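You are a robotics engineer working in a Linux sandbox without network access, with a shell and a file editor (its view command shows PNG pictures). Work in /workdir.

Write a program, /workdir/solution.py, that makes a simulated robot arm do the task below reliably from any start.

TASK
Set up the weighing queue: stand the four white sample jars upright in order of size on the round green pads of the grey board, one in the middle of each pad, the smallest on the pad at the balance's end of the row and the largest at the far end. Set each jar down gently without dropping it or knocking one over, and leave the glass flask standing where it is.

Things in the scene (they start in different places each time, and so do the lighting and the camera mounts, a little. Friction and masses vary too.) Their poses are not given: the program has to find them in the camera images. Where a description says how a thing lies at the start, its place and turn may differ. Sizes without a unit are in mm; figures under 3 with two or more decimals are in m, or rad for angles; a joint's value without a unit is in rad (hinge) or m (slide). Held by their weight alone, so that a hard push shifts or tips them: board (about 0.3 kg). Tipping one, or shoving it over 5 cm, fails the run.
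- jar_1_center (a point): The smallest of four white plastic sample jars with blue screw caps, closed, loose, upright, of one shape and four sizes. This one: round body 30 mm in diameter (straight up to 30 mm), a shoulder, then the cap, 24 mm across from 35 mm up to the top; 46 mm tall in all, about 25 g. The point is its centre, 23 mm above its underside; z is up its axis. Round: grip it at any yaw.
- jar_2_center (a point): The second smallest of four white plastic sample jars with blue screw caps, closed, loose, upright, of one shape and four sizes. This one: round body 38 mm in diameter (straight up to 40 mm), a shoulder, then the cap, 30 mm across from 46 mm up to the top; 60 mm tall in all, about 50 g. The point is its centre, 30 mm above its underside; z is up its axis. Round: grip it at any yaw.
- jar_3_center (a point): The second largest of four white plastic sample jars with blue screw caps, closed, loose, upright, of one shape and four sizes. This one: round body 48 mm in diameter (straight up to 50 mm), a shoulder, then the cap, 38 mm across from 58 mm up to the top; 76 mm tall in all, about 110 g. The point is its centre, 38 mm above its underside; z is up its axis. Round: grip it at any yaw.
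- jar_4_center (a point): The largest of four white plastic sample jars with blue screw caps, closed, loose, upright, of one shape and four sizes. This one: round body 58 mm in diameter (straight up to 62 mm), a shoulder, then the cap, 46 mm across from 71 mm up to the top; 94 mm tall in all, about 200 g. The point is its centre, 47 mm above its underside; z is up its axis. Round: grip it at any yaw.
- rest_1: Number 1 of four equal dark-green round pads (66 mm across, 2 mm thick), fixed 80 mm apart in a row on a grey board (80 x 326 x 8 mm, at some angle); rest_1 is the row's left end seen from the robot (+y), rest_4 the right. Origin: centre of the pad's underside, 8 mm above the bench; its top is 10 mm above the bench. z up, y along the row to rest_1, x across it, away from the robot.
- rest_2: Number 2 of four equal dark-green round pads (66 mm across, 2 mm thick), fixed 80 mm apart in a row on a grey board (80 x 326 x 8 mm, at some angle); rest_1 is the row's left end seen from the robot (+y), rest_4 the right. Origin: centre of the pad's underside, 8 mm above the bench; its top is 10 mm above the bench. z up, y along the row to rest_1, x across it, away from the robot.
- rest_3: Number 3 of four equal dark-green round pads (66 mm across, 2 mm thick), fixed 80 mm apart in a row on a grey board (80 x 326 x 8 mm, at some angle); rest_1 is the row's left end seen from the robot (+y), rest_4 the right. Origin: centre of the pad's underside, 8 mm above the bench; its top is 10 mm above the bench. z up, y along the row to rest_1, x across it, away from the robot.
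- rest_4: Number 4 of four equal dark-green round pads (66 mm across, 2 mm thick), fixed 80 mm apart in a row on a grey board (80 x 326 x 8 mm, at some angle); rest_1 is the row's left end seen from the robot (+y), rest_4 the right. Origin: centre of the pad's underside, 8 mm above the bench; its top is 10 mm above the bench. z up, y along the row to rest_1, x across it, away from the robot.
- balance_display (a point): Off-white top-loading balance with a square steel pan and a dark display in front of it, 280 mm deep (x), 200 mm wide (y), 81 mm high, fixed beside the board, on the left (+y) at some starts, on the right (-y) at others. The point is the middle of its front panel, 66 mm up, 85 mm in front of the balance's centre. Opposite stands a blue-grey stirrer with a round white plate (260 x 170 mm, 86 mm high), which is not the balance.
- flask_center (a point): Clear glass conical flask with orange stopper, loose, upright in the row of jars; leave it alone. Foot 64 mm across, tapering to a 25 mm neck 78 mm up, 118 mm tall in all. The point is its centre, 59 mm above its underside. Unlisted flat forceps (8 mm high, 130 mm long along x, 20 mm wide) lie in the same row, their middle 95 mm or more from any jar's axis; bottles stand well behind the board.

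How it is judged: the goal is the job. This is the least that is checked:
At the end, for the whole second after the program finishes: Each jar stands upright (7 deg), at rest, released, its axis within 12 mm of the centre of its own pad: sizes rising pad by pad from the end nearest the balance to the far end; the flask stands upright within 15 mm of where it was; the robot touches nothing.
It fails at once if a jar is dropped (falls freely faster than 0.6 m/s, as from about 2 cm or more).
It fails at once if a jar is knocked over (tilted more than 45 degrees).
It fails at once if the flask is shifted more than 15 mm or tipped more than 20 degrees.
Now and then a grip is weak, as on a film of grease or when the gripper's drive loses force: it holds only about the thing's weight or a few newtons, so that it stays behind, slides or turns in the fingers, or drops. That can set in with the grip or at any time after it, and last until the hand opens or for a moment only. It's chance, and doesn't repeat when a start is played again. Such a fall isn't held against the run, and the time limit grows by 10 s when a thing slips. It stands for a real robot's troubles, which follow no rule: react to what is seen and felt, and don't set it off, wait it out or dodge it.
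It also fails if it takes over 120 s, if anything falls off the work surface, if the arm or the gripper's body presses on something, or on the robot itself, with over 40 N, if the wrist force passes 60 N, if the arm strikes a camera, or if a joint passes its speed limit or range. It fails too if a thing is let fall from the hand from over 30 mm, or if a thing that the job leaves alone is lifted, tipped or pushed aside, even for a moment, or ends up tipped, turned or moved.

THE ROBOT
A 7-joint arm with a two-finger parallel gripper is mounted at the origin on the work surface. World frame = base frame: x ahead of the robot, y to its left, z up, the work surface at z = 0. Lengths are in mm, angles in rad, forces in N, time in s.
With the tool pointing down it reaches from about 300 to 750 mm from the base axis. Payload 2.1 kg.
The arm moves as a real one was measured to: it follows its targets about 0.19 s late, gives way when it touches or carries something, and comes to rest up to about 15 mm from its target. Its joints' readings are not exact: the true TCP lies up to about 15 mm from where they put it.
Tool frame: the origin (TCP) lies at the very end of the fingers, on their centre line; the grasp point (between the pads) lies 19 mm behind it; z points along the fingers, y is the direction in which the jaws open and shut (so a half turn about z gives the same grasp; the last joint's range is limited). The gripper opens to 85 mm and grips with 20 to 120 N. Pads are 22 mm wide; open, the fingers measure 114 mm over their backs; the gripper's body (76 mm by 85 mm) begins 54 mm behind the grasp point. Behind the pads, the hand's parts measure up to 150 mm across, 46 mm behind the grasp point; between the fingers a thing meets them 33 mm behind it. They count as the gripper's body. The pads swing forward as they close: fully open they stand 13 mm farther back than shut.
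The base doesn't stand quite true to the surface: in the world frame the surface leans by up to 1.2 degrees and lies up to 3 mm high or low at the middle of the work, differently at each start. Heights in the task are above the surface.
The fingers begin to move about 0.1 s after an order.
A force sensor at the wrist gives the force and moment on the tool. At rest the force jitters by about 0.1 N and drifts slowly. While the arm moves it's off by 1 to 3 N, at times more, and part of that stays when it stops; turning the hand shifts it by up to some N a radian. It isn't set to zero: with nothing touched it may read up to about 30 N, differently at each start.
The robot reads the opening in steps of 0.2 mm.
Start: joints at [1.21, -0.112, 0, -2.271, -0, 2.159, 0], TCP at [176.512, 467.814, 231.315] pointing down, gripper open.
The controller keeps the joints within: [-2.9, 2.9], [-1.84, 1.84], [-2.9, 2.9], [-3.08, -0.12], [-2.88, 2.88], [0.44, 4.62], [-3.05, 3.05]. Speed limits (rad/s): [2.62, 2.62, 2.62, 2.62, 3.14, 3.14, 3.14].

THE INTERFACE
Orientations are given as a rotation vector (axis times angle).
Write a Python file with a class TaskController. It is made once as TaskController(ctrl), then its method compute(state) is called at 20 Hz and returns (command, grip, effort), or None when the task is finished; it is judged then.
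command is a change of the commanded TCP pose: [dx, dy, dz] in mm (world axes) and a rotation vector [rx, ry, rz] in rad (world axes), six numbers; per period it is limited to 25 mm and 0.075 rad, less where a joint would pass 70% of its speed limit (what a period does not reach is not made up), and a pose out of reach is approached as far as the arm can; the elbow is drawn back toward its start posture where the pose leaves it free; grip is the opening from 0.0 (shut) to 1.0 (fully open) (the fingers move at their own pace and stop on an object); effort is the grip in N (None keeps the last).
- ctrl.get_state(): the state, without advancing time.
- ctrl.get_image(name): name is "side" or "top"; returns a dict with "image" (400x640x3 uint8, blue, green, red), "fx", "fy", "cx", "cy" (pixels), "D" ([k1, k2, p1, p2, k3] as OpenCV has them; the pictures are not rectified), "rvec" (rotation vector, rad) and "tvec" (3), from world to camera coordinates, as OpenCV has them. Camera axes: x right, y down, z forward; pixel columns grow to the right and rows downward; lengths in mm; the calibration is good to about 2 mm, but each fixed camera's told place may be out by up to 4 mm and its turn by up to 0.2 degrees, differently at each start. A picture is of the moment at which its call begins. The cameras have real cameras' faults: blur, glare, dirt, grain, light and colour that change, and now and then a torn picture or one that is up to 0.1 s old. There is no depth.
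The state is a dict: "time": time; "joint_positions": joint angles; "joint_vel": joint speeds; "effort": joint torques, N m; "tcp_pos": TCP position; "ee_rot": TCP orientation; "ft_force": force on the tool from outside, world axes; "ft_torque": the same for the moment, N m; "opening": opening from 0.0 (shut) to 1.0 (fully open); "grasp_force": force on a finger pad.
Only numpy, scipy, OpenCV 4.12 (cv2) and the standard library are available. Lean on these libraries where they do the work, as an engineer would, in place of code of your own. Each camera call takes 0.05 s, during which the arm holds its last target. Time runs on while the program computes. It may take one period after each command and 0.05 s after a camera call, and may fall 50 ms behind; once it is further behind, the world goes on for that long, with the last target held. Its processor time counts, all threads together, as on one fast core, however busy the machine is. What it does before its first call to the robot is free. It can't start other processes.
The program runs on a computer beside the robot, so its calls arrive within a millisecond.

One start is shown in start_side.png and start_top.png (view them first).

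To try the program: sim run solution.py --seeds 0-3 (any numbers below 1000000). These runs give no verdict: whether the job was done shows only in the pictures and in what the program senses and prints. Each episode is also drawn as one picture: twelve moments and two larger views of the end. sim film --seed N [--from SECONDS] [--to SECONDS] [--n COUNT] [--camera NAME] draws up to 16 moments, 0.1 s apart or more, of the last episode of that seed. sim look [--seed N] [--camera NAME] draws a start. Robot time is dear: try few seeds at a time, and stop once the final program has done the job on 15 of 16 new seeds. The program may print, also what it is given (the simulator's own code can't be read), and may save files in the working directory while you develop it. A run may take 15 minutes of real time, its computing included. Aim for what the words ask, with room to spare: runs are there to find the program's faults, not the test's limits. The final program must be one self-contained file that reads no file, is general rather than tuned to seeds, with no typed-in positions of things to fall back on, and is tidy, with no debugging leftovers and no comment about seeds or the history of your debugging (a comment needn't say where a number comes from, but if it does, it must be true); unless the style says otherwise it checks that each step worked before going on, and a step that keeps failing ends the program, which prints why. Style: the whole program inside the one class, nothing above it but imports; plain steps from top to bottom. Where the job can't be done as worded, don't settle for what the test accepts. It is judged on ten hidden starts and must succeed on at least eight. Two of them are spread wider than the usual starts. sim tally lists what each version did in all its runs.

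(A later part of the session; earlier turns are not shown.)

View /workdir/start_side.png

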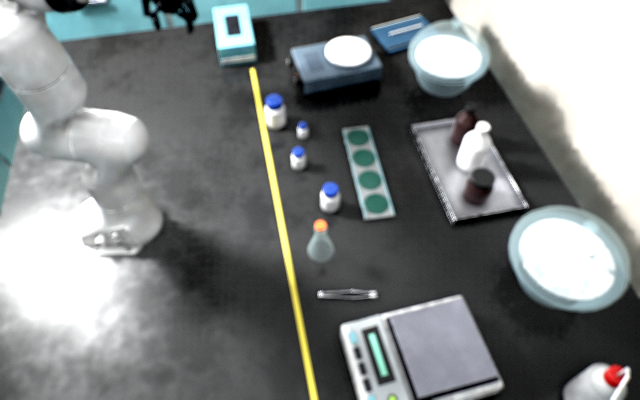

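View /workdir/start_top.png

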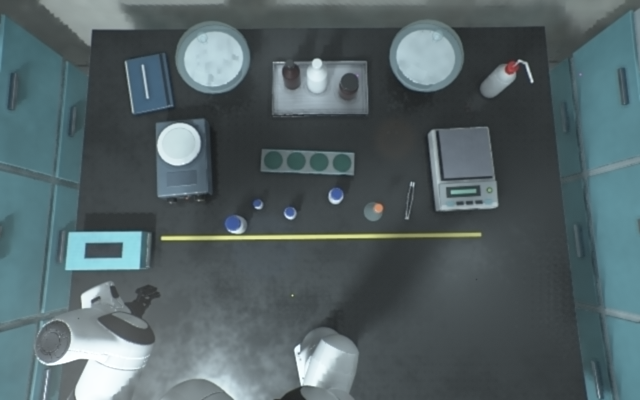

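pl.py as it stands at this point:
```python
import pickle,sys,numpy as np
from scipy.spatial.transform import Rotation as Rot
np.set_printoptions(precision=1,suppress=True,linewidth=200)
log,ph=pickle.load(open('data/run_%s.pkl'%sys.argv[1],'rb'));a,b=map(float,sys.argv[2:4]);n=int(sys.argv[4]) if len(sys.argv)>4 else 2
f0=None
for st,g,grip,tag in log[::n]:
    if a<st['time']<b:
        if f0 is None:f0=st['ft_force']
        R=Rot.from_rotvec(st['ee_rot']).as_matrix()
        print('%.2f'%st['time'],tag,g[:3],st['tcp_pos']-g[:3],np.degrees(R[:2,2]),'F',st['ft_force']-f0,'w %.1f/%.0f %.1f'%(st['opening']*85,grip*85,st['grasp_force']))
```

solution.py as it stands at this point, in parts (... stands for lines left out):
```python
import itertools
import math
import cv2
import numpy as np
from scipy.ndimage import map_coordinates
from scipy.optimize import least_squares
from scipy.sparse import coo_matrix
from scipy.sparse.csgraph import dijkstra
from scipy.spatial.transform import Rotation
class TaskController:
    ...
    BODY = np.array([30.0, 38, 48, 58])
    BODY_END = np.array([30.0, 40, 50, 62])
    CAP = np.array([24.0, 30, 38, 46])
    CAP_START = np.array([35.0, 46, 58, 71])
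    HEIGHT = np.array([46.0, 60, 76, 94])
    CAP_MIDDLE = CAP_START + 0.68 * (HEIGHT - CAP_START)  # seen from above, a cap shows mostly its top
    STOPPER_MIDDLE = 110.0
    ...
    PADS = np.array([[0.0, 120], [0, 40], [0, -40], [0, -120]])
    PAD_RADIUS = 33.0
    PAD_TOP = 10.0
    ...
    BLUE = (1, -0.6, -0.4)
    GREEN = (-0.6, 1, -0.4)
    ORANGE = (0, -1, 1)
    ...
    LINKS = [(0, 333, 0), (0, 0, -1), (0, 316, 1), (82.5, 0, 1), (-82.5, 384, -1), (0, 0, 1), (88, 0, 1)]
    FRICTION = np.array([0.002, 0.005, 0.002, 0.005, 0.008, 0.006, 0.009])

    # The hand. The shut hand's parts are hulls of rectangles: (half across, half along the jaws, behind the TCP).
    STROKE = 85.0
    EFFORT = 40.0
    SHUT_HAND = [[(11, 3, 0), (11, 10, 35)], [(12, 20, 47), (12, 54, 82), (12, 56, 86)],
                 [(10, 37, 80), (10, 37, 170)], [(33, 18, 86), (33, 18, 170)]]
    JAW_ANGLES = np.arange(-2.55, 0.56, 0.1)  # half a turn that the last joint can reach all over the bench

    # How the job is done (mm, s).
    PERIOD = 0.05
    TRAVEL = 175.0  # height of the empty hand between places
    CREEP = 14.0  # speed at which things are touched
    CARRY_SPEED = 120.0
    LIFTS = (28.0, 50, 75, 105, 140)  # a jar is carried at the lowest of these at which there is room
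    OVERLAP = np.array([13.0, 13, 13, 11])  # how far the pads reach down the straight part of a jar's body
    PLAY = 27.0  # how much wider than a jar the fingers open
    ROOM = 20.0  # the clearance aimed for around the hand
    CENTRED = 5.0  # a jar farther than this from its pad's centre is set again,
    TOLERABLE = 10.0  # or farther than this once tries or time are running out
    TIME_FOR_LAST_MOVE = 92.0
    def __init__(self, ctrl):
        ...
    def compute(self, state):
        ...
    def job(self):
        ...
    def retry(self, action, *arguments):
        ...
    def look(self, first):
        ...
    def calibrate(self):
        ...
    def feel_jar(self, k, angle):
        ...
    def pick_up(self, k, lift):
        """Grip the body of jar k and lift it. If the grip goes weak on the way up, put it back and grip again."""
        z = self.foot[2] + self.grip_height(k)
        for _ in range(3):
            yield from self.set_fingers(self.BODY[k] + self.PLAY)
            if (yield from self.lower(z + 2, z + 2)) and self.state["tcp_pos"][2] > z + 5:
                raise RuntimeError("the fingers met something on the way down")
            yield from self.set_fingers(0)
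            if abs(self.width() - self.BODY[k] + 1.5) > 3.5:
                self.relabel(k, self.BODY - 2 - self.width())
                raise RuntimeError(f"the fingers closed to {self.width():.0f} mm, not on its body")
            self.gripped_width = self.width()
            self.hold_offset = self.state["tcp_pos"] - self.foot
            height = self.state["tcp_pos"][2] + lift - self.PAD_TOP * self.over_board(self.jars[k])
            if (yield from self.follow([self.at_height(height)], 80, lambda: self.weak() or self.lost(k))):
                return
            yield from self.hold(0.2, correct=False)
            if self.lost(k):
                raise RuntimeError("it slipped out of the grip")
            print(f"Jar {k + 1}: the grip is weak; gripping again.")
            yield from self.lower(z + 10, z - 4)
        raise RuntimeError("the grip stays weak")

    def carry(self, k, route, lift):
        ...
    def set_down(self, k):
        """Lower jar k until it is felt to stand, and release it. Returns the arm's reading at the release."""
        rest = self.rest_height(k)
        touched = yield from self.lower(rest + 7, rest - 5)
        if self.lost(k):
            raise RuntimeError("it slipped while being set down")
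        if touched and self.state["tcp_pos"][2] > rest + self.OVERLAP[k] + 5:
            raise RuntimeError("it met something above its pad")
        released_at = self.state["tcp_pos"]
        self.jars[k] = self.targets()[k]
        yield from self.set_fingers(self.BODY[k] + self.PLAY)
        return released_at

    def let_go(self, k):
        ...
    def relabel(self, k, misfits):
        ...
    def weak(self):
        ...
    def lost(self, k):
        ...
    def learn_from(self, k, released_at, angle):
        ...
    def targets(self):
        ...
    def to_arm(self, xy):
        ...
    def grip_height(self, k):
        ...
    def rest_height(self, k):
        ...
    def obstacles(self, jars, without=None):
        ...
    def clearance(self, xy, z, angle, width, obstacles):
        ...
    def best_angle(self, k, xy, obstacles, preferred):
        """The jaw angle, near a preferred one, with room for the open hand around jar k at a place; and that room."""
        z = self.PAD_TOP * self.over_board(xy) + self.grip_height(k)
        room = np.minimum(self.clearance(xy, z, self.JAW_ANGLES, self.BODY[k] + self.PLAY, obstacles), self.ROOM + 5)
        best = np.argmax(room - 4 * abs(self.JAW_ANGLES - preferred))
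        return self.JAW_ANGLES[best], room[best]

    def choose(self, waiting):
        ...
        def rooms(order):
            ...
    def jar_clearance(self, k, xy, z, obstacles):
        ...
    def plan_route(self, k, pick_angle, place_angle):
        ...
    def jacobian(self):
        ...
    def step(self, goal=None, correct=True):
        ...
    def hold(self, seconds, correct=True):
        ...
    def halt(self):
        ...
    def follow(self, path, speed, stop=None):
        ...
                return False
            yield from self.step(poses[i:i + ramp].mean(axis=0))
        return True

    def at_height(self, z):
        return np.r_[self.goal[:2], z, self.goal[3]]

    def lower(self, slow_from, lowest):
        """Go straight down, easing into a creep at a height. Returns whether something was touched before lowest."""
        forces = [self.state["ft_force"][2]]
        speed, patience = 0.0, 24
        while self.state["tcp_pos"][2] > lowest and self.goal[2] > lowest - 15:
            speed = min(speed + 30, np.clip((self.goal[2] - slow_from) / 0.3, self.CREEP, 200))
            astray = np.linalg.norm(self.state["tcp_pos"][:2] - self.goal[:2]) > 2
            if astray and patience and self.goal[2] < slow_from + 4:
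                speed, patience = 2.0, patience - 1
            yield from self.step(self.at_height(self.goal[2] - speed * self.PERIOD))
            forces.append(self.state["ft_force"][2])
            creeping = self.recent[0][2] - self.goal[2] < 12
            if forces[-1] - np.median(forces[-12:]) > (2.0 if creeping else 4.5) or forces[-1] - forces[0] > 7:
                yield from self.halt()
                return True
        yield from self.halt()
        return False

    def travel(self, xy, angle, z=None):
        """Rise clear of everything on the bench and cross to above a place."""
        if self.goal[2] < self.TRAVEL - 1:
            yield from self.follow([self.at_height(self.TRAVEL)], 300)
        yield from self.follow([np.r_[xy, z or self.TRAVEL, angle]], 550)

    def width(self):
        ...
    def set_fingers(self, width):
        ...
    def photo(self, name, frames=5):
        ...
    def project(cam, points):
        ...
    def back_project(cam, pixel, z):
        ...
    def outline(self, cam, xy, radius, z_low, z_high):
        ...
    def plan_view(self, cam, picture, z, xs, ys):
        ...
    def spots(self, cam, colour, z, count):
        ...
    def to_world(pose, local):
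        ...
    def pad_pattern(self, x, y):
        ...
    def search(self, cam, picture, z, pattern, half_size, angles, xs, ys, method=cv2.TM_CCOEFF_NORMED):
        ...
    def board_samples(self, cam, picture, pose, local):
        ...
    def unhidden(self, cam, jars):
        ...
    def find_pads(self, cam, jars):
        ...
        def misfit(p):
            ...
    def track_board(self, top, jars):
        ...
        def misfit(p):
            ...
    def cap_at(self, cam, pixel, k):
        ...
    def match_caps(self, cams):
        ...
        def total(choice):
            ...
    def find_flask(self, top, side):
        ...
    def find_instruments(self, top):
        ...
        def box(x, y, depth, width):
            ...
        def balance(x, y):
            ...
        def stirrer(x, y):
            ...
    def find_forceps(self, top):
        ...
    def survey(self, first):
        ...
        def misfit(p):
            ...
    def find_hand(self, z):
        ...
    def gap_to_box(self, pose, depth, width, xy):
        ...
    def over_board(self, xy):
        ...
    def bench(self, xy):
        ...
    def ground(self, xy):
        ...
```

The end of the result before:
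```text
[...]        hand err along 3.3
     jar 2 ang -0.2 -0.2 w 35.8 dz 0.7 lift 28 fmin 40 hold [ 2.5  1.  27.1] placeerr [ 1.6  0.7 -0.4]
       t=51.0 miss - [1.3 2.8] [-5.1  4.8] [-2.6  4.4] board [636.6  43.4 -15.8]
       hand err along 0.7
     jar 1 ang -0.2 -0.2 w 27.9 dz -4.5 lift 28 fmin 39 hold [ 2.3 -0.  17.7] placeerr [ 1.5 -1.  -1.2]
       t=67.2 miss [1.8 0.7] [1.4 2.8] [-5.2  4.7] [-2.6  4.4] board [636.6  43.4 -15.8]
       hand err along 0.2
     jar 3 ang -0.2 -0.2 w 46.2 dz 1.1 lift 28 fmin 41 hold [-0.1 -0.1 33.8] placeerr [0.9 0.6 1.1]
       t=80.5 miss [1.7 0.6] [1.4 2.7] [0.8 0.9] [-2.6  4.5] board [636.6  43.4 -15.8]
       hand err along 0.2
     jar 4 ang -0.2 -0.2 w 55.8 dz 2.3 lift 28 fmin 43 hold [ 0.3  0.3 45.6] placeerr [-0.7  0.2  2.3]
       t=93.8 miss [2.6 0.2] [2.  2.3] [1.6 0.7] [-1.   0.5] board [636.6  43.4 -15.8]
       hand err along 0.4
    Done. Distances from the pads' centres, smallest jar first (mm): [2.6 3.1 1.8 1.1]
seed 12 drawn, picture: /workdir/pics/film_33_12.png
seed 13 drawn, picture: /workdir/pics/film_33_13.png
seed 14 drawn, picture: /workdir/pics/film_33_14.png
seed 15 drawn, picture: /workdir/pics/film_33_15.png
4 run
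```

```bash
cd /workdir; python3 pl.py 219927334 61.5 69.5 2 | cut -c1-130; python3 - <<'E'
exec(open('ed.py').read())
between('    SHUT_HAND','    JAW_ANGLES','''    SHUT_HAND = [[(11, 6, 0), (11, 10, 30)], [(12, 20, 39.5), (12, 54, 74.5), (12, 56, 78.5)],
                 [(10, 37, 73), (10, 37, 170)], [(33, 18, 78.5), (33, 18, 170)]]
''')
save()
E
python3 an2.py | grep -A1 data/ | grep -v '^--' | paste - -
```

```text
61.58 pick1 [447.4 -82.5  67.4] [-0.2  0.   3.1] [-0. -0.] F [0. 0. 0.] w 0.0/0 0.0
61.67 pick1 [447.4 -82.5  66. ] [-0.1 -0.2  3. ] [-0. -0.] F [-0.1  0.1  0.2] w 0.0/0 0.0
61.77 pick1 [447.4 -82.5  64.6] [-0.1 -0.3  3. ] [-0. -0.] F [ 0.1 -0.3  0.1] w 0.0/0 0.0
61.88 pick1 [447.4 -82.5  63.2] [-0.  -0.4  3.1] [-0. -0.] F [0.  0.2 0.2] w 0.0/0 0.0
61.98 pick1 [447.8 -83.   65.5] [0. 0. 0.] [ 0.1 -0. ] F [-0.7 -0.4  4.5] w -0.0/0 2.0
62.08 pick1 [447.7 -82.9  66.8] [ 0.5 -0.5 -1.2] [0.2 0. ] F [-0.9  0.1  4.2] w -0.0/0 2.0
62.17 pick1 [447.6 -82.7  68.5] [ 0.7 -0.9 -2.9] [0.2 0. ] F [-0.5 -0.1  3.1] w -0.0/0 1.4
62.27 pick1 [447.5 -82.5  70.2] [ 0.9 -0.8 -4.5] [0.2 0.1] F [-0.5 -0.1  1.9] w -0.0/0 0.9
62.38 pick1 [447.4 -82.5  70.6] [ 1.1 -0.4 -4.7] [0.2 0.1] F [ 0.  -0.1  0.1] w -0.0/0 0.1
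62.48 lift1 [447.4 -82.5  70.6] [ 1.3  0.1 -4.5] [0.3 0.1] F [0.1 0.3 0.1] w 0.0/65 0.0
62.58 lift1 [447.4 -82.5  70.6] [ 1.6  0.3 -4.1] [0.3 0.1] F [ 0.2  0.2 -0. ] w 5.9/65 0.0
62.67 lift1 [447.4 -82.5  70.6] [ 1.8  0.4 -3.7] [0.4 0.2] F [0.  0.2 0.3] w 20.7/65 0.0
62.77 lift1 [447.4 -82.5  70.6] [ 1.9  0.4 -3.5] [0.4 0.2] F [ 0.1 -0.1  0.2] w 35.5/65 0.0
62.88 lift1 [447.4 -82.5  70.6] [ 2.   0.4 -3.5] [0.4 0.2] F [0.1 0.1 0.2] w 50.4/65 0.0
62.98 lift1 [447.4 -82.5  69.1] [ 2.   0.4 -2. ] [0.4 0.2] F [0.1 0.1 0.2] w 64.2/65 0.0
63.08 lift1 [447.4 -82.5  61.6] [2.  0.5 5.5] [0.4 0.2] F [-0.  -0.1  0.1] w 64.9/65 0.0
63.17 lift1 [447.4 -82.5  53. ] [ 1.9  0.7 14. ] [0.4 0.3] F [ 0.4 -0.1  0.4] w 64.9/65 0.0
63.27 lift1 [447.4 -82.5  47. ] [ 0.7  1.2 18.3] [0.2 0.3] F [-0.2  0.1  0.9] w 64.9/65 0.0
63.38 lift1 [447.4 -82.5  42.8] [-0.8  1.  17.5] [-0.   0.3] F [-0.2  0.   0.8] w 64.9/65 0.0
63.48 lift1 [447.4 -82.5  40. ] [-1.8  0.4 13.2] [-0.1  0.2] F [0.1 0.1 0.8] w 64.9/65 0.0
63.58 lift1 [447.4 -82.5  38. ] [-2.4 -0.1  7.8] [-0.2  0.1] F [-0.1  0.4  0.3] w 64.9/65 0.0
63.67 lift1 [447.4 -82.5  37.1] [-2.8 -0.2  2.7] [-0.3 -0. ] F [-0.1  0.7 -0. ] w 64.9/65 0.0
63.77 lift1 [447.4 -82.5  36.9] [-2.8 -0.  -0.9] [-0.3 -0.1] F [-0.  -0.1  0.2] w 64.9/65 0.0
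63.88 lift1 [447.4 -82.5  36.7] [-2.6  0.2 -2. ] [-0.2 -0.1] F [0.2 0.  0.2] w 64.9/65 0.0
63.98 lift1 [447.4 -82.5  35.9] [-2.   0.2 -1.1] [-0.1 -0. ] F [0.1 0.  0.3] w 64.9/65 0.0
64.08 lift1 [447.4 -82.5  34.5] [-1.3  0.1  0.6] [-0.1 -0. ] F [0.  0.2 0.1] w 64.9/65 0.0
64.17 lift1 [447.4 -82.5  33.1] [-0.7 -0.   2.4] [ 0. -0.] F [ 0.2 -0.   0.2] w 64.9/65 0.0
64.28 lift1 [447.4 -82.5  31.7] [-0.1 -0.1  4. ] [ 0.1 -0. ] F [ 0.1 -0.1  0.1] w 64.9/65 0.0
64.38 lift1 [447.4 -82.5  30.3] [ 0.3 -0.   5.4] [0.2 0. ] F [ 0.2 -0.   0.2] w 64.9/65 0.0
64.47 lift1 [447.4 -82.5  28.9] [0.5 0.  6.2] [0.3 0. ] F [0.3 0.  0.2] w 64.9/65 0.0
64.58 lift1 [447.4 -82.5  27.5] [0.6 0.1 6.1] [0.3 0. ] F [0.3 0.2 0. ] w 64.9/65 0.0
64.67 lift1 [448.1 -82.4  32.7] [ 0.1 -0.  -1. ] [0.2 0. ] F [0.1 0.2 0.6] w 64.9/0 0.0
64.78 lift1 [448.1 -82.4  32.7] [ 0.3 -0.1 -2.6] [0.2 0. ] F [-0.2  0.  -0.5] w 64.9/0 0.0
64.88 lift1 [448.1 -82.4  32.7] [ 1.6 -0.2 -2. ] [0.3 0. ] F [-0.3 -0.1 -0.1] w 51.8/0 0.0
64.97 lift1 [448.1 -82.4  32.7] [ 2.8 -0.3 -1.4] [0.4 0. ] F [-0.7  0.1  3.8] w 37.0/0 6.8
65.08 lift1 [448.1 -82.4  32.7] [ 4.  -0.5 -0.5] [0.5 0. ] F [ 0.1 -0.1 -0.2] w 35.8/0 40.0
65.17 lift1 [448.1 -82.4  33.3] [ 4.  -0.4 -1.2] [0.5 0. ] F [-0.3 -0.1  0. ] w 35.8/0 40.1
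65.28 lift1 [452.  -82.8  32.1] [0. 0. 0.] [0.5 0.1] F [ 0.  0. -0.] w 37.0/0 7.9
65.38 lift1 [452.  -82.8  32.1] [0.1 0.  0. ] [0.5 0.1] F [-0.3  0.  -0.3] w 37.0/0 7.0
65.47 lift1 [452.  -82.8  32.1] [1.1 0.  0.5] [0.6 0.1] F [-0.  -0.3 -0.5] w 37.0/0 6.8
65.58 lift1 [452.  -82.8  31.3] [2.1 0.  1.9] [0.7 0.1] F [ 0.2  0.  -0.6] w 37.0/0 6.8
65.67 lift1 [452.  -82.8  31.1] [2.3 0.1 2.1] [0.7 0.1] F [ 0.3 -0.  -0.3] w 37.0/0 6.8
65.78 lift1 [452.  -82.8  29.7] [1.5 0.2 2.2] [0.6 0.1] F [0.1 0.2 0.6] w 37.0/0 6.9
65.88 lift1 [452.  -82.8  28.3] [1.5 0.3 2.8] [0.5 0.1] F [0.1 0.1 0.9] w 37.0/0 6.9
65.97 lift1 [452.  -82.8  26.9] [1.8 0.2 3.6] [0.5 0.1] F [-0.2  0.1  1.2] w 37.0/0 6.9
66.08 lift1 [452.  -82.8  25.5] [1.8 0.2 4.1] [0.4 0.2] F [-0.2 -0.1  1. ] w 37.0/0 6.9
66.17 lift1 [452.  -82.8  24.1] [1.8 0.2 4.5] [0.3 0.2] F [0.1 0.2 0.9] w 37.0/0 6.9
66.28 lift1 [452.  -82.8  22.7] [1.8 0.2 4.7] [0.2 0.2] F [0.5 0.1 0.6] w 37.0/0 6.9
66.38 lift1 [453.7 -82.6  26.8] [-0.2  0.  -0.7] [0.  0.2] F [ 0.3 -0.2  0.6] w 37.0/65 6.9
66.47 lift1 [453.7 -82.6  26.8] [-0.2  0.  -1.8] [-0.1  0.2] F [-0.4 -0.1  0.4] w 37.0/65 6.9
66.58 lift1 [453.7 -82.6  26.8] [ 0.3  0.1 -1.8] [-0.   0.2] F [0.  0.2 0.1] w 50.4/65 0.0
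66.67 lift1 [454.4 -82.3  25.1] [0. 0. 0.] [-0.   0.2] F [-0.   0.   0.2] w 64.2/65 0.0
66.78 lift1 [454.4 -82.3  25.1] [0.2 0.  0.1] [0.  0.2] F [-0.1  0.   0.1] w 64.9/0 0.0
66.88 lift1 [454.4 -82.3  25.1] [ 0.2  0.1 -0.2] [-0.   0.2] F [-0.2 -0.1  0. ] w 59.2/0 0.0
66.97 lift1 [454.4 -82.3  25.1] [ 0.2  0.2 -0.6] [-0.1  0.2] F [-0.  -0.2  0. ] w 44.4/0 0.0
67.08 lift1 [454.4 -82.3  25.1] [1.1 0.  0. ] [0.  0.2] F [ 0.7 -0.4  0.7] w 36.3/0 40.5
67.17 lift1 [454.4 -82.3  25.1] [ 1.3 -0.  -0.3] [0.  0.2] F [-0.1 -0.3 -0.2] w 36.3/0 40.5
67.28 lift1 [454.4 -82.3  26.9] [ 1.3 -0.  -2.2] [0.  0.2] F [-0.5 -0.   1.3] w 36.3/0 40.7
67.38 lift1 [454.4 -82.3  30.9] [ 1.3 -0.1 -6.1] [0.  0.2] F [-0.1  0.   0.1] w 36.3/0 40.6
67.47 lift1 [454.4 -82.3  37.1] [  1.3  -0.2 -12.4] [0.  0.1] F [0.  0.  0.1] w 36.3/0 40.6
67.58 lift1 [454.4 -82.3  44.4] [  0.8  -0.3 -19.6] [-0.1  0. ] F [ 0.1  0.1 -0.4] w 36.3/0 40.6
67.67 lift1 [454.4 -82.3  49.4] [ -0.7  -0.1 -22.8] [-0.5 -0. ] F [ 0.1 -0.1 -1. ] w 36.3/0 40.6
67.78 lift1 [454.4 -82.3  52.2] [ -0.9   0.  -20.1] [-0.6 -0. ] F [ 0.3  0.  -1.1] w 36.3/0 40.6
67.88 lift1 [454.4 -82.3  52.7] [  0.2   0.1 -12.4] [-0.4 -0. ] F [-0.2  0.2 -1. ] w 36.3/0 40.6
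67.97 place1 [452.2 -81.1  52.7] [ 4.  -1.2 -4.3] [-0.2  0. ] F [-0.2  0.6 -0.4] w 36.3/0 40.6
68.08 place1 [447.  -78.   52.7] [10.6 -4.4  1.4] [ 0.1 -0. ] F [ 0.2 -0.3 -0.1] w 36.3/0 40.6
68.17 place1 [438.8 -73.5  52.7] [19.3 -8.5  3.7] [ 0.4 -0.1] F [ 0.4 -0.2  0.2] w 36.3/0 40.6
68.28 place1 [428.3 -67.6  52.8] [ 25.3 -11.9   2.6] [ 0.1 -0. ] F [ 0.5 -0.1 -0.1] w 36.3/0 40.6
68.38 place1 [418.4 -61.2  52.8] [ 26.1 -14.1  -0.2] [-0.6  0.1] F [ 0.6 -0.6  0. ] w 36.3/0 40.6
68.47 place1 [409.  -53.9  52.8] [ 24.4 -16.1  -2.4] [-1.1  0.2] F [ 0.2 -0.6 -0.3] w 36.3/0 40.6
68.58 place1 [399.8 -46.4  52.9] [ 23.  -17.8  -2.9] [-1.1  0.2] F [ 0.1 -0.6 -0.5] w 36.3/0 40.6
68.67 place1 [390.3 -39.4  52.9] [ 22.6 -18.   -2.1] [-1.   0.1] F [-0.3  0.4 -0.8] w 36.3/0 40.6
68.78 place1 [381.3 -32.   52.9] [ 22.1 -17.4  -0.9] [-0.8  0.1] F [-0.4 -0.4 -0.7] w 36.3/0 40.6
68.88 place1 [373.4 -23.8  53. ] [ 20.4 -17.6   0.1] [-0.7  0. ] F [ 0.3 -0.1 -0.3] w 36.3/0 40.6
68.97 place1 [367.  -14.1  53. ] [ 17.2 -19.6   0.6] [-0.6 -0. ] F [-0.1  0.5  0.2] w 36.3/0 40.6
69.08 place1 [362.1  -3.4  53. ] [ 13.2 -22.8   0.8] [-0.6 -0.1] F [-0.1  0.2  0.1] w 36.3/0 40.6
69.17 place1 [359.9   7.3  53.1] [  7.8 -25.1   1. ] [-0.5 -0.2] F [-0.4 -0.3  0.1] w 36.3/0 40.6
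69.28 place1 [360.5  18.2  53.1] [  1.6 -26.1   1.2] [-0.4 -0.3] F [-0.3 -0.6 -0.3] w 36.3/0 40.6
69.38 place1 [363.1  29.2  53.1] [ -4.3 -26.3   1.8] [-0.2 -0.5] F [-0.4 -0.  -0.6] w 36.3/0 40.6
69.47 place1 [367.1  40.3  53.2] [ -8.7 -26.1   2.5] [-0.1 -0.5] F [0.1 0.1 0.2] w 36.3/0 40.6
data/run_218494177.pkl	[ 3.1 -1.5  4.4]
data/run_218494318.pkl	[ 5.6 -6.9  8.4]
data/run_218494332.pkl	[ -0.2 -11.5   6.1]
data/run_219289684.pkl	[ 9.  -2.3  6.4]
data/run_219289694.pkl	[ 2.9 -7.5  2.5]
data/run_219289725.pkl	[11.1  3.9  4. ]
data/run_219289809.pkl	[ 6.1 -8.9  5.1]
data/run_219927334.pkl	[  8.6 -10.3   6.9]
data/run_219927344.pkl	[ 4.2 -4.   5.9]
data/run_219927358.pkl	[ 4.9 -4.6  4.2]
data/run_219927375.pkl	[ 6.4 -6.6  5. ]
```

```bash
cd /workdir; python3 - <<'E'
exec(open('ed.py').read())
between('    def lower','    def travel','''    def lower(self, slow_from, lowest):
        """Go straight down, easing into a creep at a height. Returns whether something was touched before lowest."""
        forces = [self.state["ft_force"][2]]
        speed, patience = 0.0, 24
        while self.state["tcp_pos"][2] > lowest + 1.5 or self.recent[4][2] > lowest + 1.5:
            if len(forces) * self.PERIOD > 9:
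                raise RuntimeError("the arm does not come down")
            speed = min(speed + 30, np.clip((self.goal[2] - slow_from) / 0.3, self.CREEP, 200))
            astray = np.linalg.norm(self.state["tcp_pos"][:2] - self.goal[:2]) > 2
            if astray and patience and self.goal[2] < slow_from + 4:
                speed, patience = 2.0, patience - 1
            yield from self.step(self.at_height(max(self.goal[2] - speed * self.PERIOD, lowest)))
            forces.append(self.state["ft_force"][2])
            creeping = self.recent[0][2] - self.goal[2] < 12
            if forces[-1] - np.median(forces[-12:]) > (2.0 if creeping else 4.5) or forces[-1] - forces[0] > 7:
                yield from self.halt()
                return True
        return False

''')
rep('self.lower(z + 2, z + 2))','self.lower(z + 1, z))')
rep('self.lower(z + 10, z - 4)','self.lower(z + 8, z)')
rep('self.lower(rest + 7, rest - 5)','self.lower(rest + 7, rest - 7)')
save()
E
cat > st.py <<'E'
import numpy as np,collections
from solution import *
rng=np.random.default_rng(1);R=[];L=collections.Counter();F=collections.Counter();LEN=[]
for n in range(150):
    t=TaskController(None);t.board=np.array([rng.uniform(605,665),rng.uniform(-90,90),rng.uniform(-.4,.4)]);s=rng.choice([1,-1])
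    t.balance=np.array([600,s*465,0.]);t.stirrer=np.array([610,-s*470,0.]);r=[15,19,24,29,32];P=[]
    for k in range(5):
        while True:
            p=np.array([rng.uniform(340,600),rng.uniform(-410,410)])
            if all(np.linalg.norm(p-q)>r[k]+r[j]+27 for j,q in enumerate(P)) and t.gap_to_box(t.board,80,326,p)>r[k]+12 and t.gap_to_box(t.balance,280,200,p)>r[k]+12 and t.gap_to_box(t.stirrer,260,170,p)>r[k]+12 and p[0]<t.board[0]-30: break
        P.append(p)
    t.jars=np.array(P[:4]);t.flask=P[4];t.forceps=np.array([450,0,0.]);w=[0,1,2,3];m=99;tot=0
    try:
        while w:
            k,a,b=t.choose(w);ob=t.obstacles(t.jars,k);m=min(m,t.best_angle(k,t.jars[k],ob,b)[1],t.best_angle(k,t.targets()[k],ob,b)[1])
            ro,l=t.plan_route(k,a,b);L[l]+=1;tot+=np.maximum(np.linalg.norm(np.diff(ro[:,:2],axis=0),axis=1)/120,abs(np.diff(ro[:,2]))/1.1).sum();t.jars[k]=t.targets()[k];w.remove(k)
        R.append(m);LEN.append(tot)
    except RuntimeError as e: F[str(e)]+=1
print(np.percentile(R,[0,2,5,10,25,50]),L,F,np.percentile(LEN,[50,90,100]))
E
python3 st.py; python3 mkdev.py x90.txt; sed -i 's/if len(w)==4:/if len(w)==4 and s.id%2:/' dev.py; sim run dev.py --seeds 16-19
```

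```text
[ 2.18579718  3.42722271  4.03440916 12.83845146 21.36767615 22.95042529] Counter({28.0: 590, 50: 6, 75: 2, 105: 1}) Counter({'there is no room to move jar 1': 1}) [11.67129569 15.35300173 23.11856874]
seed 16: ran (99.99 s, 0.54 s of it while the program computed)
  peaks (forces smoothed over 0.04 s; joint_speed as a share of its limit): {'wrist_N': 8.17, 'joint_speed': 0.44}
  printed:
    id 220538593
    jars [ 503.5  233.3  481.3  115.9  518.5 -335.7  491.4 -140. ] flask [ 409.5 -199.6] board [635.5 -11.6  -5.3] plane [ 1.9 -0.1 -0.4] bal y 470.0
    offset [ 1.5 -3.5  5.9] t=5.6
     jar 3 ang -0.0 -1.5 w 45.9 dz 0.7 lift 28 fmin 41 hold [ 0.4 -0.2 35.1] placeerr [-1.3  0.6  0.8]
       t=23.3 miss - - [-10.9   3.1] - board [635.5 -11.6  -5.3]
       hand err along 2.7
    Jar 3: the grip is weak; gripping again.
     jar 3 ang -0.0 -1.5 w 45.9 dz 0.1 lift 28 fmin 41 hold [ 1.5  0.  36.1] placeerr [0.8 0.  0.1]
       t=39.7 miss - - [-5.1  1. ] - board [635.5 -11.6  -5.3]
       hand err along 1.1
     jar 4 ang -0.1 -0.0 w 55.5 dz -0.5 lift 28 fmin 43 hold [ 1.1  0.1 47.4] placeerr [0.5 0.3 0.4]
       t=54.4 miss - - [-5.4  0.9] [-2.5  2.2] board [635.5 -11.6  -5.3]
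       hand err along 3.1
     jar 2 ang -0.0 -0.0 w 35.8 dz -0.9 lift 28 fmin 40 hold [ 1.1  0.7 26.2] placeerr [ 1.2  0.9 -0. ]
       t=69.4 miss - [-1.8  5.1] [-5.1  0.5] [-2.1  2. ] board [635.5 -11.6  -5.3]
       hand err along 3.2
     jar 1 ang -0.0 -0.0 w 27.9 dz -0.8 lift 28 fmin 39 hold [ 1.   0.8 16.7] placeerr [ 1.7  0.8 -0.1]
       t=84.3 miss [0.5 3.8] [-1.6  5. ] [-5.   0.8] [-2.2  2. ] board [635.5 -11.6  -5.3]
       hand err along 1.3
     jar 2 ang -0.0 -0.0 w 35.8 dz 0.1 lift 28 fmin 40 hold [-0.1  0.  26.2] placeerr [0.7 0.7 0. ]
       t=98.1 miss [0.4 4.3] [0.1 1.3] [-5.   0.5] [-2.2  2. ] board [635.5 -11.6  -5.3]
       hand err along 0.6
    Done. Distances from the pads' centres, smallest jar first (mm): [4.3 1.3 5.  3. ]
seed 17: ran (86.12 s, 0.57 s of it while the program computed)
  peaks (forces smoothed over 0.04 s; joint_speed as a share of its limit): {'wrist_N': 8.23, 'joint_speed': 0.45}
  printed:
    id 220538590
    jars [ 424.3  107.8  370.5  231.8  533.5 -112.   470.7 -216.6] flask [431.  -76.4] board [644.1 -46.2  -4.7] plane [-0.5 -0.3  0.4] bal y 475.0
    offset [ 3.3 -8.2  8.5] t=5.4
     jar 3 ang 0.5 -0.0 w 45.9 dz -2.8 lift 28 fmin 42 hold [ 0.9  0.2 35. ] placeerr [ 1.5 -0.2 -0.5]
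       t=20.4 miss - - [-2.3 -2.1] - board [644.1 -46.2  -4.7]
       hand err along 3.7
     jar 4 ang -0.0 -0.0 w 55.5 dz -4.7 lift 28 fmin 43 hold [ 1.1  0.  47.6] placeerr [ 0.3 -0.2 -1.4]
       t=36.5 miss - - [-2.3 -2. ] [-1.  1.] board [644.1 -46.2  -4.7]
       hand err along 1.3
     jar 2 ang -0.0 -0.0 w 36.0 dz -2.1 lift 28 fmin 40 hold [ 0.8  0.5 26.2] placeerr [-0.6  0.1 -0. ]
       t=54.4 miss - [-0.4  5.8] [-2.1 -2. ] [-0.9  1.1] board [644.1 -46.2  -4.7]
       hand err along 0.0
     jar 1 ang -0.0 -0.0 w 27.9 dz -2.7 lift 28 fmin 39 hold [ 1.2  0.5 16.6] placeerr [-0.4  0.3  0.9]
       t=70.3 miss [0.4 4.7] [-0.2  5.7] [-2. -2.] [-0.7  1.1] board [644.1 -46.2  -4.7]
       hand err along -0.6
     jar 2 ang -0.0 -0.0 w 36.0 dz 0.0 lift 28 fmin 40 hold [ 0.1  0.1 26. ] placeerr [0.5 0.5 0. ]
       t=84.2 miss [1.  4.7] [1.1 1. ] [-1.4 -1.8] [-0.5  1.6] board [644.1 -46.2  -4.7]
       hand err along -0.6
    Done. Distances from the pads' centres, smallest jar first (mm): [4.8 1.5 2.3 1.7]
seed 18: ran (91.25 s, 0.45 s of it while the program computed)
  peaks (forces smoothed over 0.04 s; joint_speed as a share of its limit): {'wrist_N': 9.15, 'joint_speed': 0.4}
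  printed:
    id 220538593
    jars [ 422.4 -271.3  554.3  189.8  331.8  302.7  464.8  185.7] flask [ 504.7 -281.8] board [630.4  39.5 -14.3] plane [-0.2  0.1  0.4] bal y -455.0
    offset [  1.6 -16.4   9.4] t=5.2
    Jar 3: the grip is weak; gripping again.
    Jar 3: the grip is weak; gripping again.
     jar 3 ang -0.2 -1.5 w 45.9 dz -6.2 lift 28 fmin 42 hold [ 3.9  2.5 33.3] placeerr [-1.4 -0.1  0.6]
       t=26.5 miss - - [ 0.5 -3.3] - board [630.4  39.5 -14.3]
       hand err along -3.2
     jar 4 ang -0.7 -0.2 w 55.5 dz -3.7 lift 28 fmin 44 hold [ 0.1  0.2 46.9] placeerr [-2.6 -0.2  1.1]
       t=42.5 miss - - [ 1.2 -4.1] [-3.4  2.6] board [630.4  39.5 -14.3]
       hand err along 1.5
     jar 2 ang -1.3 -0.2 w 35.8 dz -1.8 lift 28 fmin 40 hold [ 1.   0.1 26.4] placeerr [0.3 0.1 0.6]
       t=57.6 miss - [ 0.3 -2.3] [ 1.  -4.1] [-3.8  2.7] board [630.4  39.5 -14.3]
       hand err along -0.6
     jar 1 ang -1.6 -0.2 w 27.6 dz -2.7 lift 28 fmin 39 hold [ 1.3 -0.5 16.7] placeerr [ 1.9 -0.1 -0.3]
       t=74.9 miss [2.2 9.7] [ 0.4 -2. ] [ 1. -4.] [-4.   2.6] board [630.4  39.5 -14.3]
       hand err along 1.9
     jar 1 ang -0.2 -0.2 w 27.9 dz -0.1 lift 28 fmin 39 hold [-0.   0.1 16.6] placeerr [ 0.8  0.5 -0.1]
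       t=89.4 miss [1.8 1.4] [ 0.4 -2.3] [ 1.1 -4. ] [-3.7  2.6] board [630.4  39.5 -14.3]
       hand err along -0.8
    Done. Distances from the pads' centres, smallest jar first (mm): [2.3 2.4 4.2 4.5]
seed 19: ran (107.35 s, 0.5 s of it while the program computed)
  peaks (forces smoothed over 0.04 s; joint_speed as a share of its limit): {'wrist_N': 7.7, 'joint_speed': 0.39}
  printed:
    id 220538590
    jars [ 481.8  271.8  536.1 -146.   425.4 -375.7  406.1  237.4] flask [ 451.9 -161.4] board [631.5  63.6 -14.8] plane [-1.2 -0.1  0.5] bal y -460.0
    offset [ 1.4 -9.2  8.8] t=5.1
     jar 3 ang -1.4 -0.2 w 45.9 dz -3.9 lift 28 fmin 42 hold [ 1.4 -0.8 35.1] placeerr [-0.8 -0.1 -0.1]
       t=25.9 miss - - [-3.8  5.6] - board [631.5  63.6 -14.8]
       hand err along 4.3
     jar 4 ang -0.2 -0.2 w 55.5 dz -4.2 lift 28 fmin 44 hold [ 0.5  0.2 46.9] placeerr [-0.8  1.4  0.7]
       t=41.5 miss - - [-3.7  5.2] [-0.8  8.6] board [631.5  63.6 -14.8]
       hand err along 1.7
    Jar 2: the grip is weak; gripping again.
     jar 2 ang -1.1 -0.2 w 35.8 dz -2.3 lift 28 fmin 40 hold [ 3.4 -0.8 27.6] placeerr [ 1.6 -0.6 -0.7]
       t=58.9 miss - [1.7 4. ] [-3.8  5.1] [-0.9  8.6] board [631.5  63.6 -14.8]
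       hand err along 1.0
     jar 1 ang -0.2 -0.2 w 28.1 dz -2.7 lift 28 fmin 39 hold [ 0.9  0.5 16.7] placeerr [-0.2 -0.1 -1.1]
       t=77.0 miss [-0.8  2.4] [1.7 4.1] [-3.8  5.1] [-0.9  8.6] board [631.5  63.6 -14.8]
       hand err along 1.2
     jar 4 ang -0.2 -0.2 w 55.5 dz 0.6 lift 28 fmin 43 hold [ 0.2  0.6 46.8] placeerr [-0.5  0.1  1.4]
       t=90.1 miss [-1.   2.4] [1.8 4.1] [-3.8  5.2] [-0.3  1. ] board [631.5  63.6 -14.8]
       hand err along 0.0
    Jar 3: the grip is weak; gripping again.
     jar 3 ang -0.2 -0.2 w 45.9 dz -0.1 lift 28 fmin 41 hold [ 1.9  0.4 36.6] placeerr [ 0.1  0.3 -1. ]
       t=105.4 miss [-1.   2.4] [1.7 4. ] [1.3 1.1] [-0.4  0.9] board [631.5  63.6 -14.8]
       hand err along -0.9
    Done. Distances from the pads' centres, smallest jar first (mm): [2.6 4.3 1.7 0.9]
seed 16 drawn, picture: /workdir/pics/film_37_16.png
seed 17 drawn, picture: /workdir/pics/film_37_17.png
seed 18 drawn, picture: /workdir/pics/film_37_18.png
seed 19 drawn, picture: /workdir/pics/film_37_19.png
4 run
```

```bash
cd /workdir; cat > rg.py <<'E'
import pickle,sys,glob,numpy as np,cv2
import solution
from scipy.spatial.transform import Rotation
F=lambda p:dict(p[2],image=p[2]['image'].astype('f4'))
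D=[]
for f in sorted(glob.glob('data/run_*')):
    log,q=pickle.load(open(f,'rb'));t=solution.TaskController(None)
    looks=[(q[i],q[i+1]) for i in range(len(q)-1) if q[i][0]=='top'];L=[]
    if '219289694' in f: continue
    for n,(a,b) in enumerate(looks):
        cams={'top':F(a),'side':F(b)};t.photo=lambda n:cams[n];t.jars=t.jars*np.nan;t.survey(n==0);L.append((a[1]['time'],t.jars.copy()))
        if n==0:
            c=F(q[2]);t.state=q[2][1];t.photo=lambda n:c;hand=t.find_hand(t.ground(t.state['tcp_pos'][:2]));cal=(q[2][1],hand)
    for (t0,j0),(t1,j1) in zip(L,L[1:]):
        seg=[l for l in log if t0<l[0]['time']<t1]
        gr=[i for i,l in enumerate(seg) if l[0]['grasp_force']>35]
        re=[i for i in range(1,len(seg)) if seg[i][3].startswith('place') and seg[i-1][2]==0 and seg[i][2]>0]
        if not gr or not re: continue
        k=int(seg[re[0]][3][-1]);Q=np.array([l[0]['joint_positions'] for l in seg]);S=np.zeros_like(Q)
        for i in range(1,len(Q)): S[i]=np.clip(S[i-1]+(Q[i]-Q[i-1])/0.002,-1,1)
        D.append(dict(f=f,k=k,j0=j0[k],j1=j1[k],s0=seg[gr[0]][0],s1=seg[re[0]][0],S0=S[gr[0]],S1=S[re[0]],cal=cal,board=t.board.copy()))
pickle.dump(D,open('data/D.pkl','wb'))
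E
python3 rg.py; cat > rg2.py <<'E'
import pickle,numpy as np,solution
from scipy.spatial.transform import Rotation
np.set_printoptions(precision=2,suppress=True,linewidth=200)
D=pickle.load(open('data/D.pkl','rb'));t=solution.TaskController(None);rows=[]
def ax(s): R=Rotation.from_rotvec(s['ee_rot']).as_matrix();j=R[:2,1];return j,np.array([-j[1],j[0]])
for d in D:
    t.board=d['board'];t.offset=d['cal'][0]['tcp_pos']-d['cal'][1]
    (j0,a0),(j1,a1)=ax(d['s0']),ax(d['s1'])
    e0=d['s0']['tcp_pos'][:2]-t.to_arm(d['j0']);e1=d['s1']['tcp_pos'][:2]-t.to_arm(d['j1'])
    d.update(al=e1@j1,ac=e1@a1-e0@a0,J0=j0,A0=a0,J1=j1,A1=a1,off=t.offset)
    print(d['f'][-8:-4],d['k'],d['j0'].round(),d['j1'].round(),'ang %.1f %.1f'%(np.arctan2(*j0[::-1]),np.arctan2(*j1[::-1])),'along %.1f across %.1f'%(d['al'],d['ac']),'S1',d['S0'][[0,2,4]],d['S1'][[0,2,4]],'q3 %.2f %.2f'%(d['s0']['joint_positions'][2],d['s1']['joint_positions'][2]),t.offset[:2].round())
def feats(d,p,s,S):
    t.state=s;J=t.jacobian()[:2];r=np.linalg.norm(p);u=p/r;v=np.array([-u[1],u[0]]);dr=(r-640)/200;az=np.arctan2(p[1],p[0])-np.arctan2(*d['board'][1::-1])
    o=d['off'];return dict(cx=np.array([1,0]),cy=np.array([0,1]),rad=u*dr,tan=v*dr,rot=az*np.array([-o[1],o[0]]),tanprop=v*dr*(o[1]+6),azy=az*np.array([0,1]),b1=J[:,0]*S[0]/500,b3=J[:,2]*S[2]/500,b5=J[:,4]*S[4]/300,q3=v*s['joint_positions'][2]*10)
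for use in (['cx','cy'],['cx','cy','tan'],['cx','cy','tan','rad','rot','tanprop','azy'],['cx','cy','b1','b3','b5'],['cx','cy','tan','rad','rot','tanprop','azy','b1','b3','b5','q3']):
    A=[];b=[]
    for d in D:
        f0,f1=feats(d,d['j0'],d['s0'],d['S0']),feats(d,d['j1'],d['s1'],d['S1'])
        A+=[[f1[n]@d['J1'] for n in use],[f1[n]@d['A1']-f0[n]@d['A0'] for n in use]];b+=[d['al'],d['ac']]
    A=np.array(A);b=np.array(b);x=np.linalg.lstsq(A,b,rcond=None)[0];r=b-A@x;se=np.sqrt(np.diag(np.linalg.inv(A.T@A)))*r.std()
    print(*['%s %.1f(%.1f)'%z for z in zip(use,x,se)],'| rms',np.sqrt((r.reshape(-1,2)**2).mean(0)),np.sqrt((b.reshape(-1,2)**2).mean(0)))
E
python3 rg2.py
```

```text
4177 2 [392. 358.] [616.   7.] ang 0.0 0.1 along 3.9 across -7.5 S1 [ 1. -1.  1.] [-1.  1.  1.] q3 0.04 -0.06 [ 3. -1.]
4177 2 [616.   7.] [614.  -1.] ang 0.1 0.1 along 4.5 across 0.3 S1 [-1.  1. -1.] [-1.  1. -1.] q3 -0.04 -0.02 [ 3. -1.]
4177 3 [ 478. -135.] [608.  82.] ang 0.0 0.0 along 6.6 across -2.8 S1 [-1.  1. -1.] [ 1. -1. -1.] q3 -0.06 0.05 [ 3. -1.]
4177 1 [495.  15.] [627. -78.] ang -0.1 0.0 along 3.8 across -4.4 S1 [-1.  1. -1.] [-1.  1.  1.] q3 -0.04 -0.02 [ 3. -1.]
4177 0 [ 437. -221.] [ 628. -159.] ang 0.0 0.0 along 2.3 across 0.1 S1 [-1.  1. -1.] [ 1.    0.16 -1.  ] q3 -0.06 0.01 [ 3. -1.]
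4177 1 [627. -78.] [612. -80.] ang 0.0 0.0 along 5.2 across 0.1 S1 [-1.  1. -1.] [-1.  1. -1.] q3 -0.03 -0.02 [ 3. -1.]
4177 1 [612. -80.] [623. -80.] ang 0.1 0.0 along 3.8 across -0.3 S1 [-1.  1. -1.] [-1.  1. -1.] q3 -0.05 -0.03 [ 3. -1.]
4318 2 [460. 225.] [648.  11.] ang 0.2 0.3 along 1.3 across -3.2 S1 [ 1. -1.  1.] [-1.  1.  1.] q3 0.03 -0.03 [ 6. -7.]
4318 3 [487. -16.] [671.  86.] ang -0.4 -0.3 along 2.2 across -4.3 S1 [-1.  1.  1.] [-0.62 -1.    1.  ] q3 -0.05 0.03 [ 6. -7.]
4318 1 [ 448. -181.] [633. -68.] ang -0.4 -0.4 along 3.0 across -2.1 S1 [-1.  1. -1.] [ 1.   -0.12 -0.99] q3 -0.07 0.01 [ 6. -7.]
4318 0 [ 510. -125.] [ 605. -144.] ang -0.4 -0.4 along 3.0 across -1.4 S1 [-1.  1. -1.] [-1.  1. -1.] q3 -0.05 -0.02 [ 6. -7.]
4318 2 [648.  10.] [652.   6.] ang 0.0 0.0 along 2.2 across 0.2 S1 [-1.  1. -1.] [-1.  1. -1.] q3 -0.03 -0.02 [ 6. -7.]
4332 2 [ 588. -246.] [636.  12.] ang -0.3 -0.3 along 1.7 across 2.6 S1 [-1.  1. -1.] [ 1. -1. -1.] q3 -0.03 0.03 [ -0. -11.]
4332 3 [520. 345.] [661.  91.] ang -0.3 -0.2 along 0.8 across -3.7 S1 [ 1. -1.  1.] [-1.  1.  1.] q3 0.03 -0.03 [ -0. -11.]
4332 1 [ 472. -259.] [622. -65.] ang -0.3 -0.3 along 2.5 across 2.1 S1 [-1.  1. -1.] [ 1. -1. -1.] q3 -0.06 0.03 [ -0. -11.]
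4332 0 [ 477. -151.] [ 602. -141.] ang -0.3 -0.3 along 3.8 across -1.4 S1 [-1.  1. -1.] [ 1.  1. -1.] q3 -0.06 -0.01 [ -0. -11.]
9684 2 [483. 176.] [637. -30.] ang -0.3 -0.3 along 1.2 across -3.2 S1 [ 1. -1. -1.] [-1.  1.  1.] q3 0.02 -0.04 [ 9. -2.]
9684 3 [ 506. -120.] [ 619. -111.] ang -0.3 -0.3 along 0.3 across -0.3 S1 [-1.  1. -1.] [ 0.97  1.   -1.  ] q3 -0.07 -0.02 [ 9. -2.]
9684 1 [575. 293.] [655.  50.] ang -0.3 -0.2 along 1.3 across -2.1 S1 [ 1. -1.  1.] [-1.    0.98  1.  ] q3 0.02 -0.02 [ 9. -2.]
9684 0 [479. -47.] [672. 125.] ang -0.3 -0.2 along 2.6 across -3.7 S1 [-1.    1.   -0.99] [ 0.72 -0.99 -0.73] q3 -0.07 0.02 [ 9. -2.]
9684 2 [637. -31.] [637. -32.] ang -0.2 -0.3 along 1.1 across -0.5 S1 [-1.  1. -1.] [-1.  1. -1.] q3 -0.04 -0.02 [ 9. -2.]
9684 1 [656.  49.] [655.  46.] ang -0.2 -0.3 along 2.0 across -0.4 S1 [-1.  1. -1.] [-1.  1. -1.] q3 -0.03 -0.02 [ 9. -2.]
9684 0 [672. 125.] [675. 124.] ang -0.2 -0.3 along 1.2 across -1.1 S1 [-1.  1. -1.] [-1.  1. -1.] q3 -0.03 -0.02 [ 9. -2.]
9725 2 [490. -24.] [638.  26.] ang 0.2 0.1 along -2.6 across -2.2 S1 [-1.  1.  1.] [ 1.    0.99 -0.99] q3 -0.03 0.00 [11.  4.]
9725 3 [ 542. -103.] [650. -56.] ang 0.1 0.1 along -3.8 across -0.9 S1 [-1.  1. -1.] [ 1.  1. -1.] q3 -0.05 -0.00 [11.  4.]
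9725 1 [ 378. -268.] [614. 100.] ang 0.1 0.2 along -0.8 across -4.9 S1 [-1.  1.  1.] [ 1. -1.  1.] q3 -0.10 0.06 [11.  4.]
9725 0 [531. 252.] [602. 182.] ang 0.1 0.2 along -1.0 across -2.1 S1 [-1.  1.  1.] [-1.  1.  1.] q3 -0.01 -0.02 [11.  4.]
9725 3 [650. -56.] [648. -54.] ang 0.2 0.1 along -4.2 across -0.0 S1 [-1.  1. -1.] [-1.  1. -1.] q3 -0.05 -0.03 [11.  4.]
9725 3 [648. -54.] [645. -54.] ang 0.2 0.2 along -4.4 across 0.3 S1 [-1.  1. -1.] [-1.  1. -1.] q3 -0.04 -0.02 [11.  4.]
9809 2 [ 448. -188.] [649. -67.] ang 0.1 0.1 along 3.2 across -2.3 S1 [-1.  1.  1.] [ 1. -1. -1.] q3 -0.04 0.02 [ 6. -9.]
9809 3 [ 387. -329.] [ 662. -150.] ang 0.2 0.2 along 3.5 across 1.6 S1 [-1.    1.    0.99] [ 1.   -1.   -0.99] q3 -0.10 0.02 [ 6. -9.]
9809 1 [429. -56.] [635.  14.] ang 0.6 0.5 along 2.5 across -2.9 S1 [-1.    1.    0.99] [ 1.    0.18 -1.  ] q3 -0.07 -0.00 [ 6. -9.]
9809 0 [552.  19.] [620.  97.] ang -1.3 0.1 along 2.1 across -3.1 S1 [-1.  1. -1.] [ 1. -1.  1.] q3 -0.04 0.11 [ 6. -9.]
9809 3 [ 662. -151.] [ 662. -144.] ang 0.2 0.1 along 2.4 across 0.1 S1 [-1.  1. -1.] [-1.  1. -1.] q3 -0.05 -0.02 [ 6. -9.]
9809 0 [620.  97.] [621.  92.] ang 0.2 0.2 along 0.9 across 0.1 S1 [-1.  1. -1.] [-1.  1. -1.] q3 -0.03 -0.02 [ 6. -9.]
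7334 2 [ 467. -343.] [604.  37.] ang 0.5 -1.6 along 1.8 across 12.8 S1 [-1.  1. -1.] [-0.99 -1.    1.  ] q3 -0.04 0.00 [  9. -10.]
7334 2 [604.  37.] [608.  31.] ang -0.1 -1.5 along -0.5 across 4.7 S1 [-1.  1. -1.] [-1.  1. -1.] q3 -0.04 -0.11 [  9. -10.]
7334 3 [434. 100.] [596. -46.] ang -0.2 -0.1 along 3.8 across -3.1 S1 [-1.  1.  1.] [-1.  1.  1.] q3 -0.05 -0.05 [  9. -10.]
7334 1 [438. -71.] [626. 112.] ang -0.1 -0.2 along 3.7 across -2.3 S1 [-1.  1.  1.] [ 1. -1.  1.] q3 -0.06 0.04 [  9. -10.]
7334 0 [428.  21.] [643. 193.] ang -0.2 -0.1 along 1.9 across -5.3 S1 [-1.  1.  1.] [-0.2  -0.99 -0.99] q3 -0.06 0.02 [  9. -10.]
7344 2 [425. 173.] [646. -52.] ang 0.3 -1.5 along 1.7 across 1.7 S1 [ 1. -1. -1.] [-1.  1. -1.] q3 0.02 -0.09 [ 4. -4.]
7344 3 [ 508. -258.] [ 669. -135.] ang 0.1 -0.3 along 4.2 across -0.4 S1 [-1.  1. -1.] [ 0.91  1.   -1.  ] q3 -0.07 -0.02 [ 4. -4.]
7344 1 [ 581. -173.] [636.  22.] ang -0.9 0.2 along 3.0 across -5.6 S1 [-1.  1. -1.] [ 1. -1.  1.] q3 -0.05 0.09 [ 4. -4.]
7344 0 [ 560. -306.] [616.  95.] ang 0.3 0.3 along 4.7 across 2.7 S1 [-1.  1. -1.] [ 1.   -1.   -0.99] q3 -0.06 0.05 [ 4. -4.]
7344 2 [646. -53.] [654. -59.] ang 0.2 0.2 along 2.9 across -0.3 S1 [-1.  1. -1.] [-1.  1. -1.] q3 -0.04 -0.02 [ 4. -4.]
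7358 2 [498. -80.] [642.  87.] ang 0.4 -1.5 along -0.5 across 5.5 S1 [-1.  1.  1.] [-1.  1. -1.] q3 -0.02 -0.09 [ 5. -5.]
7358 3 [550. 151.] [667. 163.] ang 0.0 -0.3 along 4.2 across -2.3 S1 [-1.  1. -1.] [-1.  1.  1.] q3 -0.04 -0.03 [ 5. -5.]
7358 1 [512. 257.] [627.   8.] ang -0.2 -0.2 along 4.1 across -3.0 S1 [-1.  1. -1.] [-1.  1.  1.] q3 -0.03 -0.04 [ 5. -5.]
7358 0 [ 433. -213.] [606. -71.] ang -0.3 -0.3 along 4.4 across -0.1 S1 [-1.  1. -1.] [ 1. -1. -1.] q3 -0.07 0.02 [ 5. -5.]
7358 2 [642.  87.] [648.  83.] ang -0.2 -0.3 along 3.6 across -0.3 S1 [-1.  1. -1.] [-1.  1. -1.] q3 -0.03 -0.02 [ 5. -5.]
7358 3 [667. 163.] [668. 159.] ang -0.2 -0.3 along 3.5 across -0.1 S1 [-1.  1. -1.] [-1.  1. -1.] q3 -0.03 -0.02 [ 5. -5.]
7375 2 [ 481. -185.] [640.  98.] ang 0.5 -1.6 along 0.9 across 7.2 S1 [-1.    1.   -0.26] [-1.    1.    0.11] q3 -0.04 -0.08 [ 6. -7.]
7375 2 [640.  98.] [643.  94.] ang -0.1 -1.5 along 1.1 across 4.4 S1 [-1.  1. -1.] [-1.  1. -1.] q3 -0.03 -0.11 [ 6. -7.]
7375 3 [529. 165.] [657. 174.] ang -0.1 -0.1 along 3.8 across -4.0 S1 [-1.  1. -1.] [-1.    1.   -0.99] q3 -0.04 -0.01 [ 6. -7.]
7375 1 [494.  14.] [636.  14.] ang -0.2 -0.1 along 4.2 across -3.1 S1 [-1.  1. -1.] [-1.  1. -1.] q3 -0.06 -0.02 [ 6. -7.]
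7375 0 [ 403. -160.] [623. -64.] ang -0.1 -0.2 along 4.8 across -2.9 S1 [-1.    1.    0.04] [ 1. -1. -1.] q3 -0.10 0.01 [ 6. -7.]
7375 2 [643.  94.] [648.  91.] ang -0.1 -0.2 along 3.7 across -0.6 S1 [-1.  1. -1.] [-1.  1. -1.] q3 -0.03 -0.02 [ 6. -7.]
8590 2 [ 425. -376.] [638. 108.] ang -1.4 -0.3 along 4.3 across -4.7 S1 [-1.  1. -1.] [ 1. -1.  1.] q3 -0.05 0.08 [ 1. -9.]
8590 3 [406. 237.] [661. 188.] ang -0.3 -0.2 along 3.8 across -7.5 S1 [-1.  1.  1.] [-1.  1.  1.] q3 -0.02 -0.03 [ 1. -9.]
8590 1 [ 536. -146.] [623.  29.] ang -1.1 -0.3 along 4.0 across -4.3 S1 [-1.  1. -1.] [ 1. -1.  1.] q3 -0.06 0.08 [ 1. -9.]
8590 0 [482. 272.] [600. -50.] ang -0.3 -0.2 along 4.6 across -4.2 S1 [ 1. -1. -1.] [-1.  1. -1.] q3 0.01 -0.06 [ 1. -9.]
8590 3 [661. 188.] [662. 181.] ang -0.3 -0.2 along 4.0 across -1.1 S1 [-1.  1.  1.] [ 0.45  1.   -1.  ] q3 -0.01 -0.01 [ 1. -9.]
8590 2 [638. 107.] [643. 103.] ang -0.2 -0.3 along 3.2 across -0.3 S1 [-1.  1. -1.] [-1.  1. -1.] q3 -0.04 -0.02 [ 1. -9.]
8593 2 [ 518. -336.] [621. -48.] ang -0.0 -1.5 along 2.7 across 9.5 S1 [-1.  1. -1.] [-1.  1. -1.] q3 -0.04 -0.05 [ 2. -3.]
8593 2 [621. -48.] [627. -50.] ang -0.0 -1.5 along 2.5 across 7.0 S1 [-1.  1. -1.] [-1.  1. -1.] q3 -0.05 -0.11 [ 2. -3.]
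8593 3 [ 491. -140.] [ 622. -129.] ang -0.2 -0.0 along 2.9 across -1.7 S1 [-1.  1. -1.] [ 0.95  1.   -1.  ] q3 -0.08 -0.00 [ 2. -3.]
8593 1 [482. 116.] [637.  33.] ang -0.1 -0.0 along 5.0 across -4.4 S1 [-1.  1.  1.] [-1.  1.  1.] q3 -0.03 -0.02 [ 2. -3.]
8593 0 [504. 234.] [647. 112.] ang -0.1 -0.0 along 4.9 across -3.9 S1 [-1.  1.  1.] [-1.  1.  1.] q3 -0.02 -0.02 [ 2. -3.]
8593 1 [638.  33.] [639.  29.] ang -0.0 -0.1 along 4.7 across -0.6 S1 [-1.  1. -1.] [-1.  1. -1.] q3 -0.04 -0.02 [ 2. -3.]
cx 2.7(0.3) cy -2.4(0.6) | rms [2.11 2.78] [3.28 3.71]
cx 2.8(0.3) cy -2.7(0.5) tan -3.9(0.5) | rms [2.14 1.98] [3.28 3.71]
cx 2.7(0.2) cy -2.2(0.4) tan -4.1(0.4) rad -1.2(1.0) rot -0.5(0.1) tanprop -0.1(0.1) azy 7.0(1.2) | rms [2.02 1.22] [3.28 3.71]
cx 2.7(0.3) cy -2.6(0.6) b1 -0.4(0.3) b3 -0.5(0.3) b5 -1.4(0.8) | rms [2.09 2.74] [3.28 3.71]
cx 2.6(0.2) cy -2.4(0.5) tan -3.6(0.5) rad -1.0(1.1) rot -0.4(0.1) tanprop -0.1(0.1) azy 7.8(1.5) b1 0.5(0.3) b3 -0.1(0.3) b5 1.0(0.7) q3 -2.1(0.9) | rms [1.98 1.19] [3.28 3.71]
```

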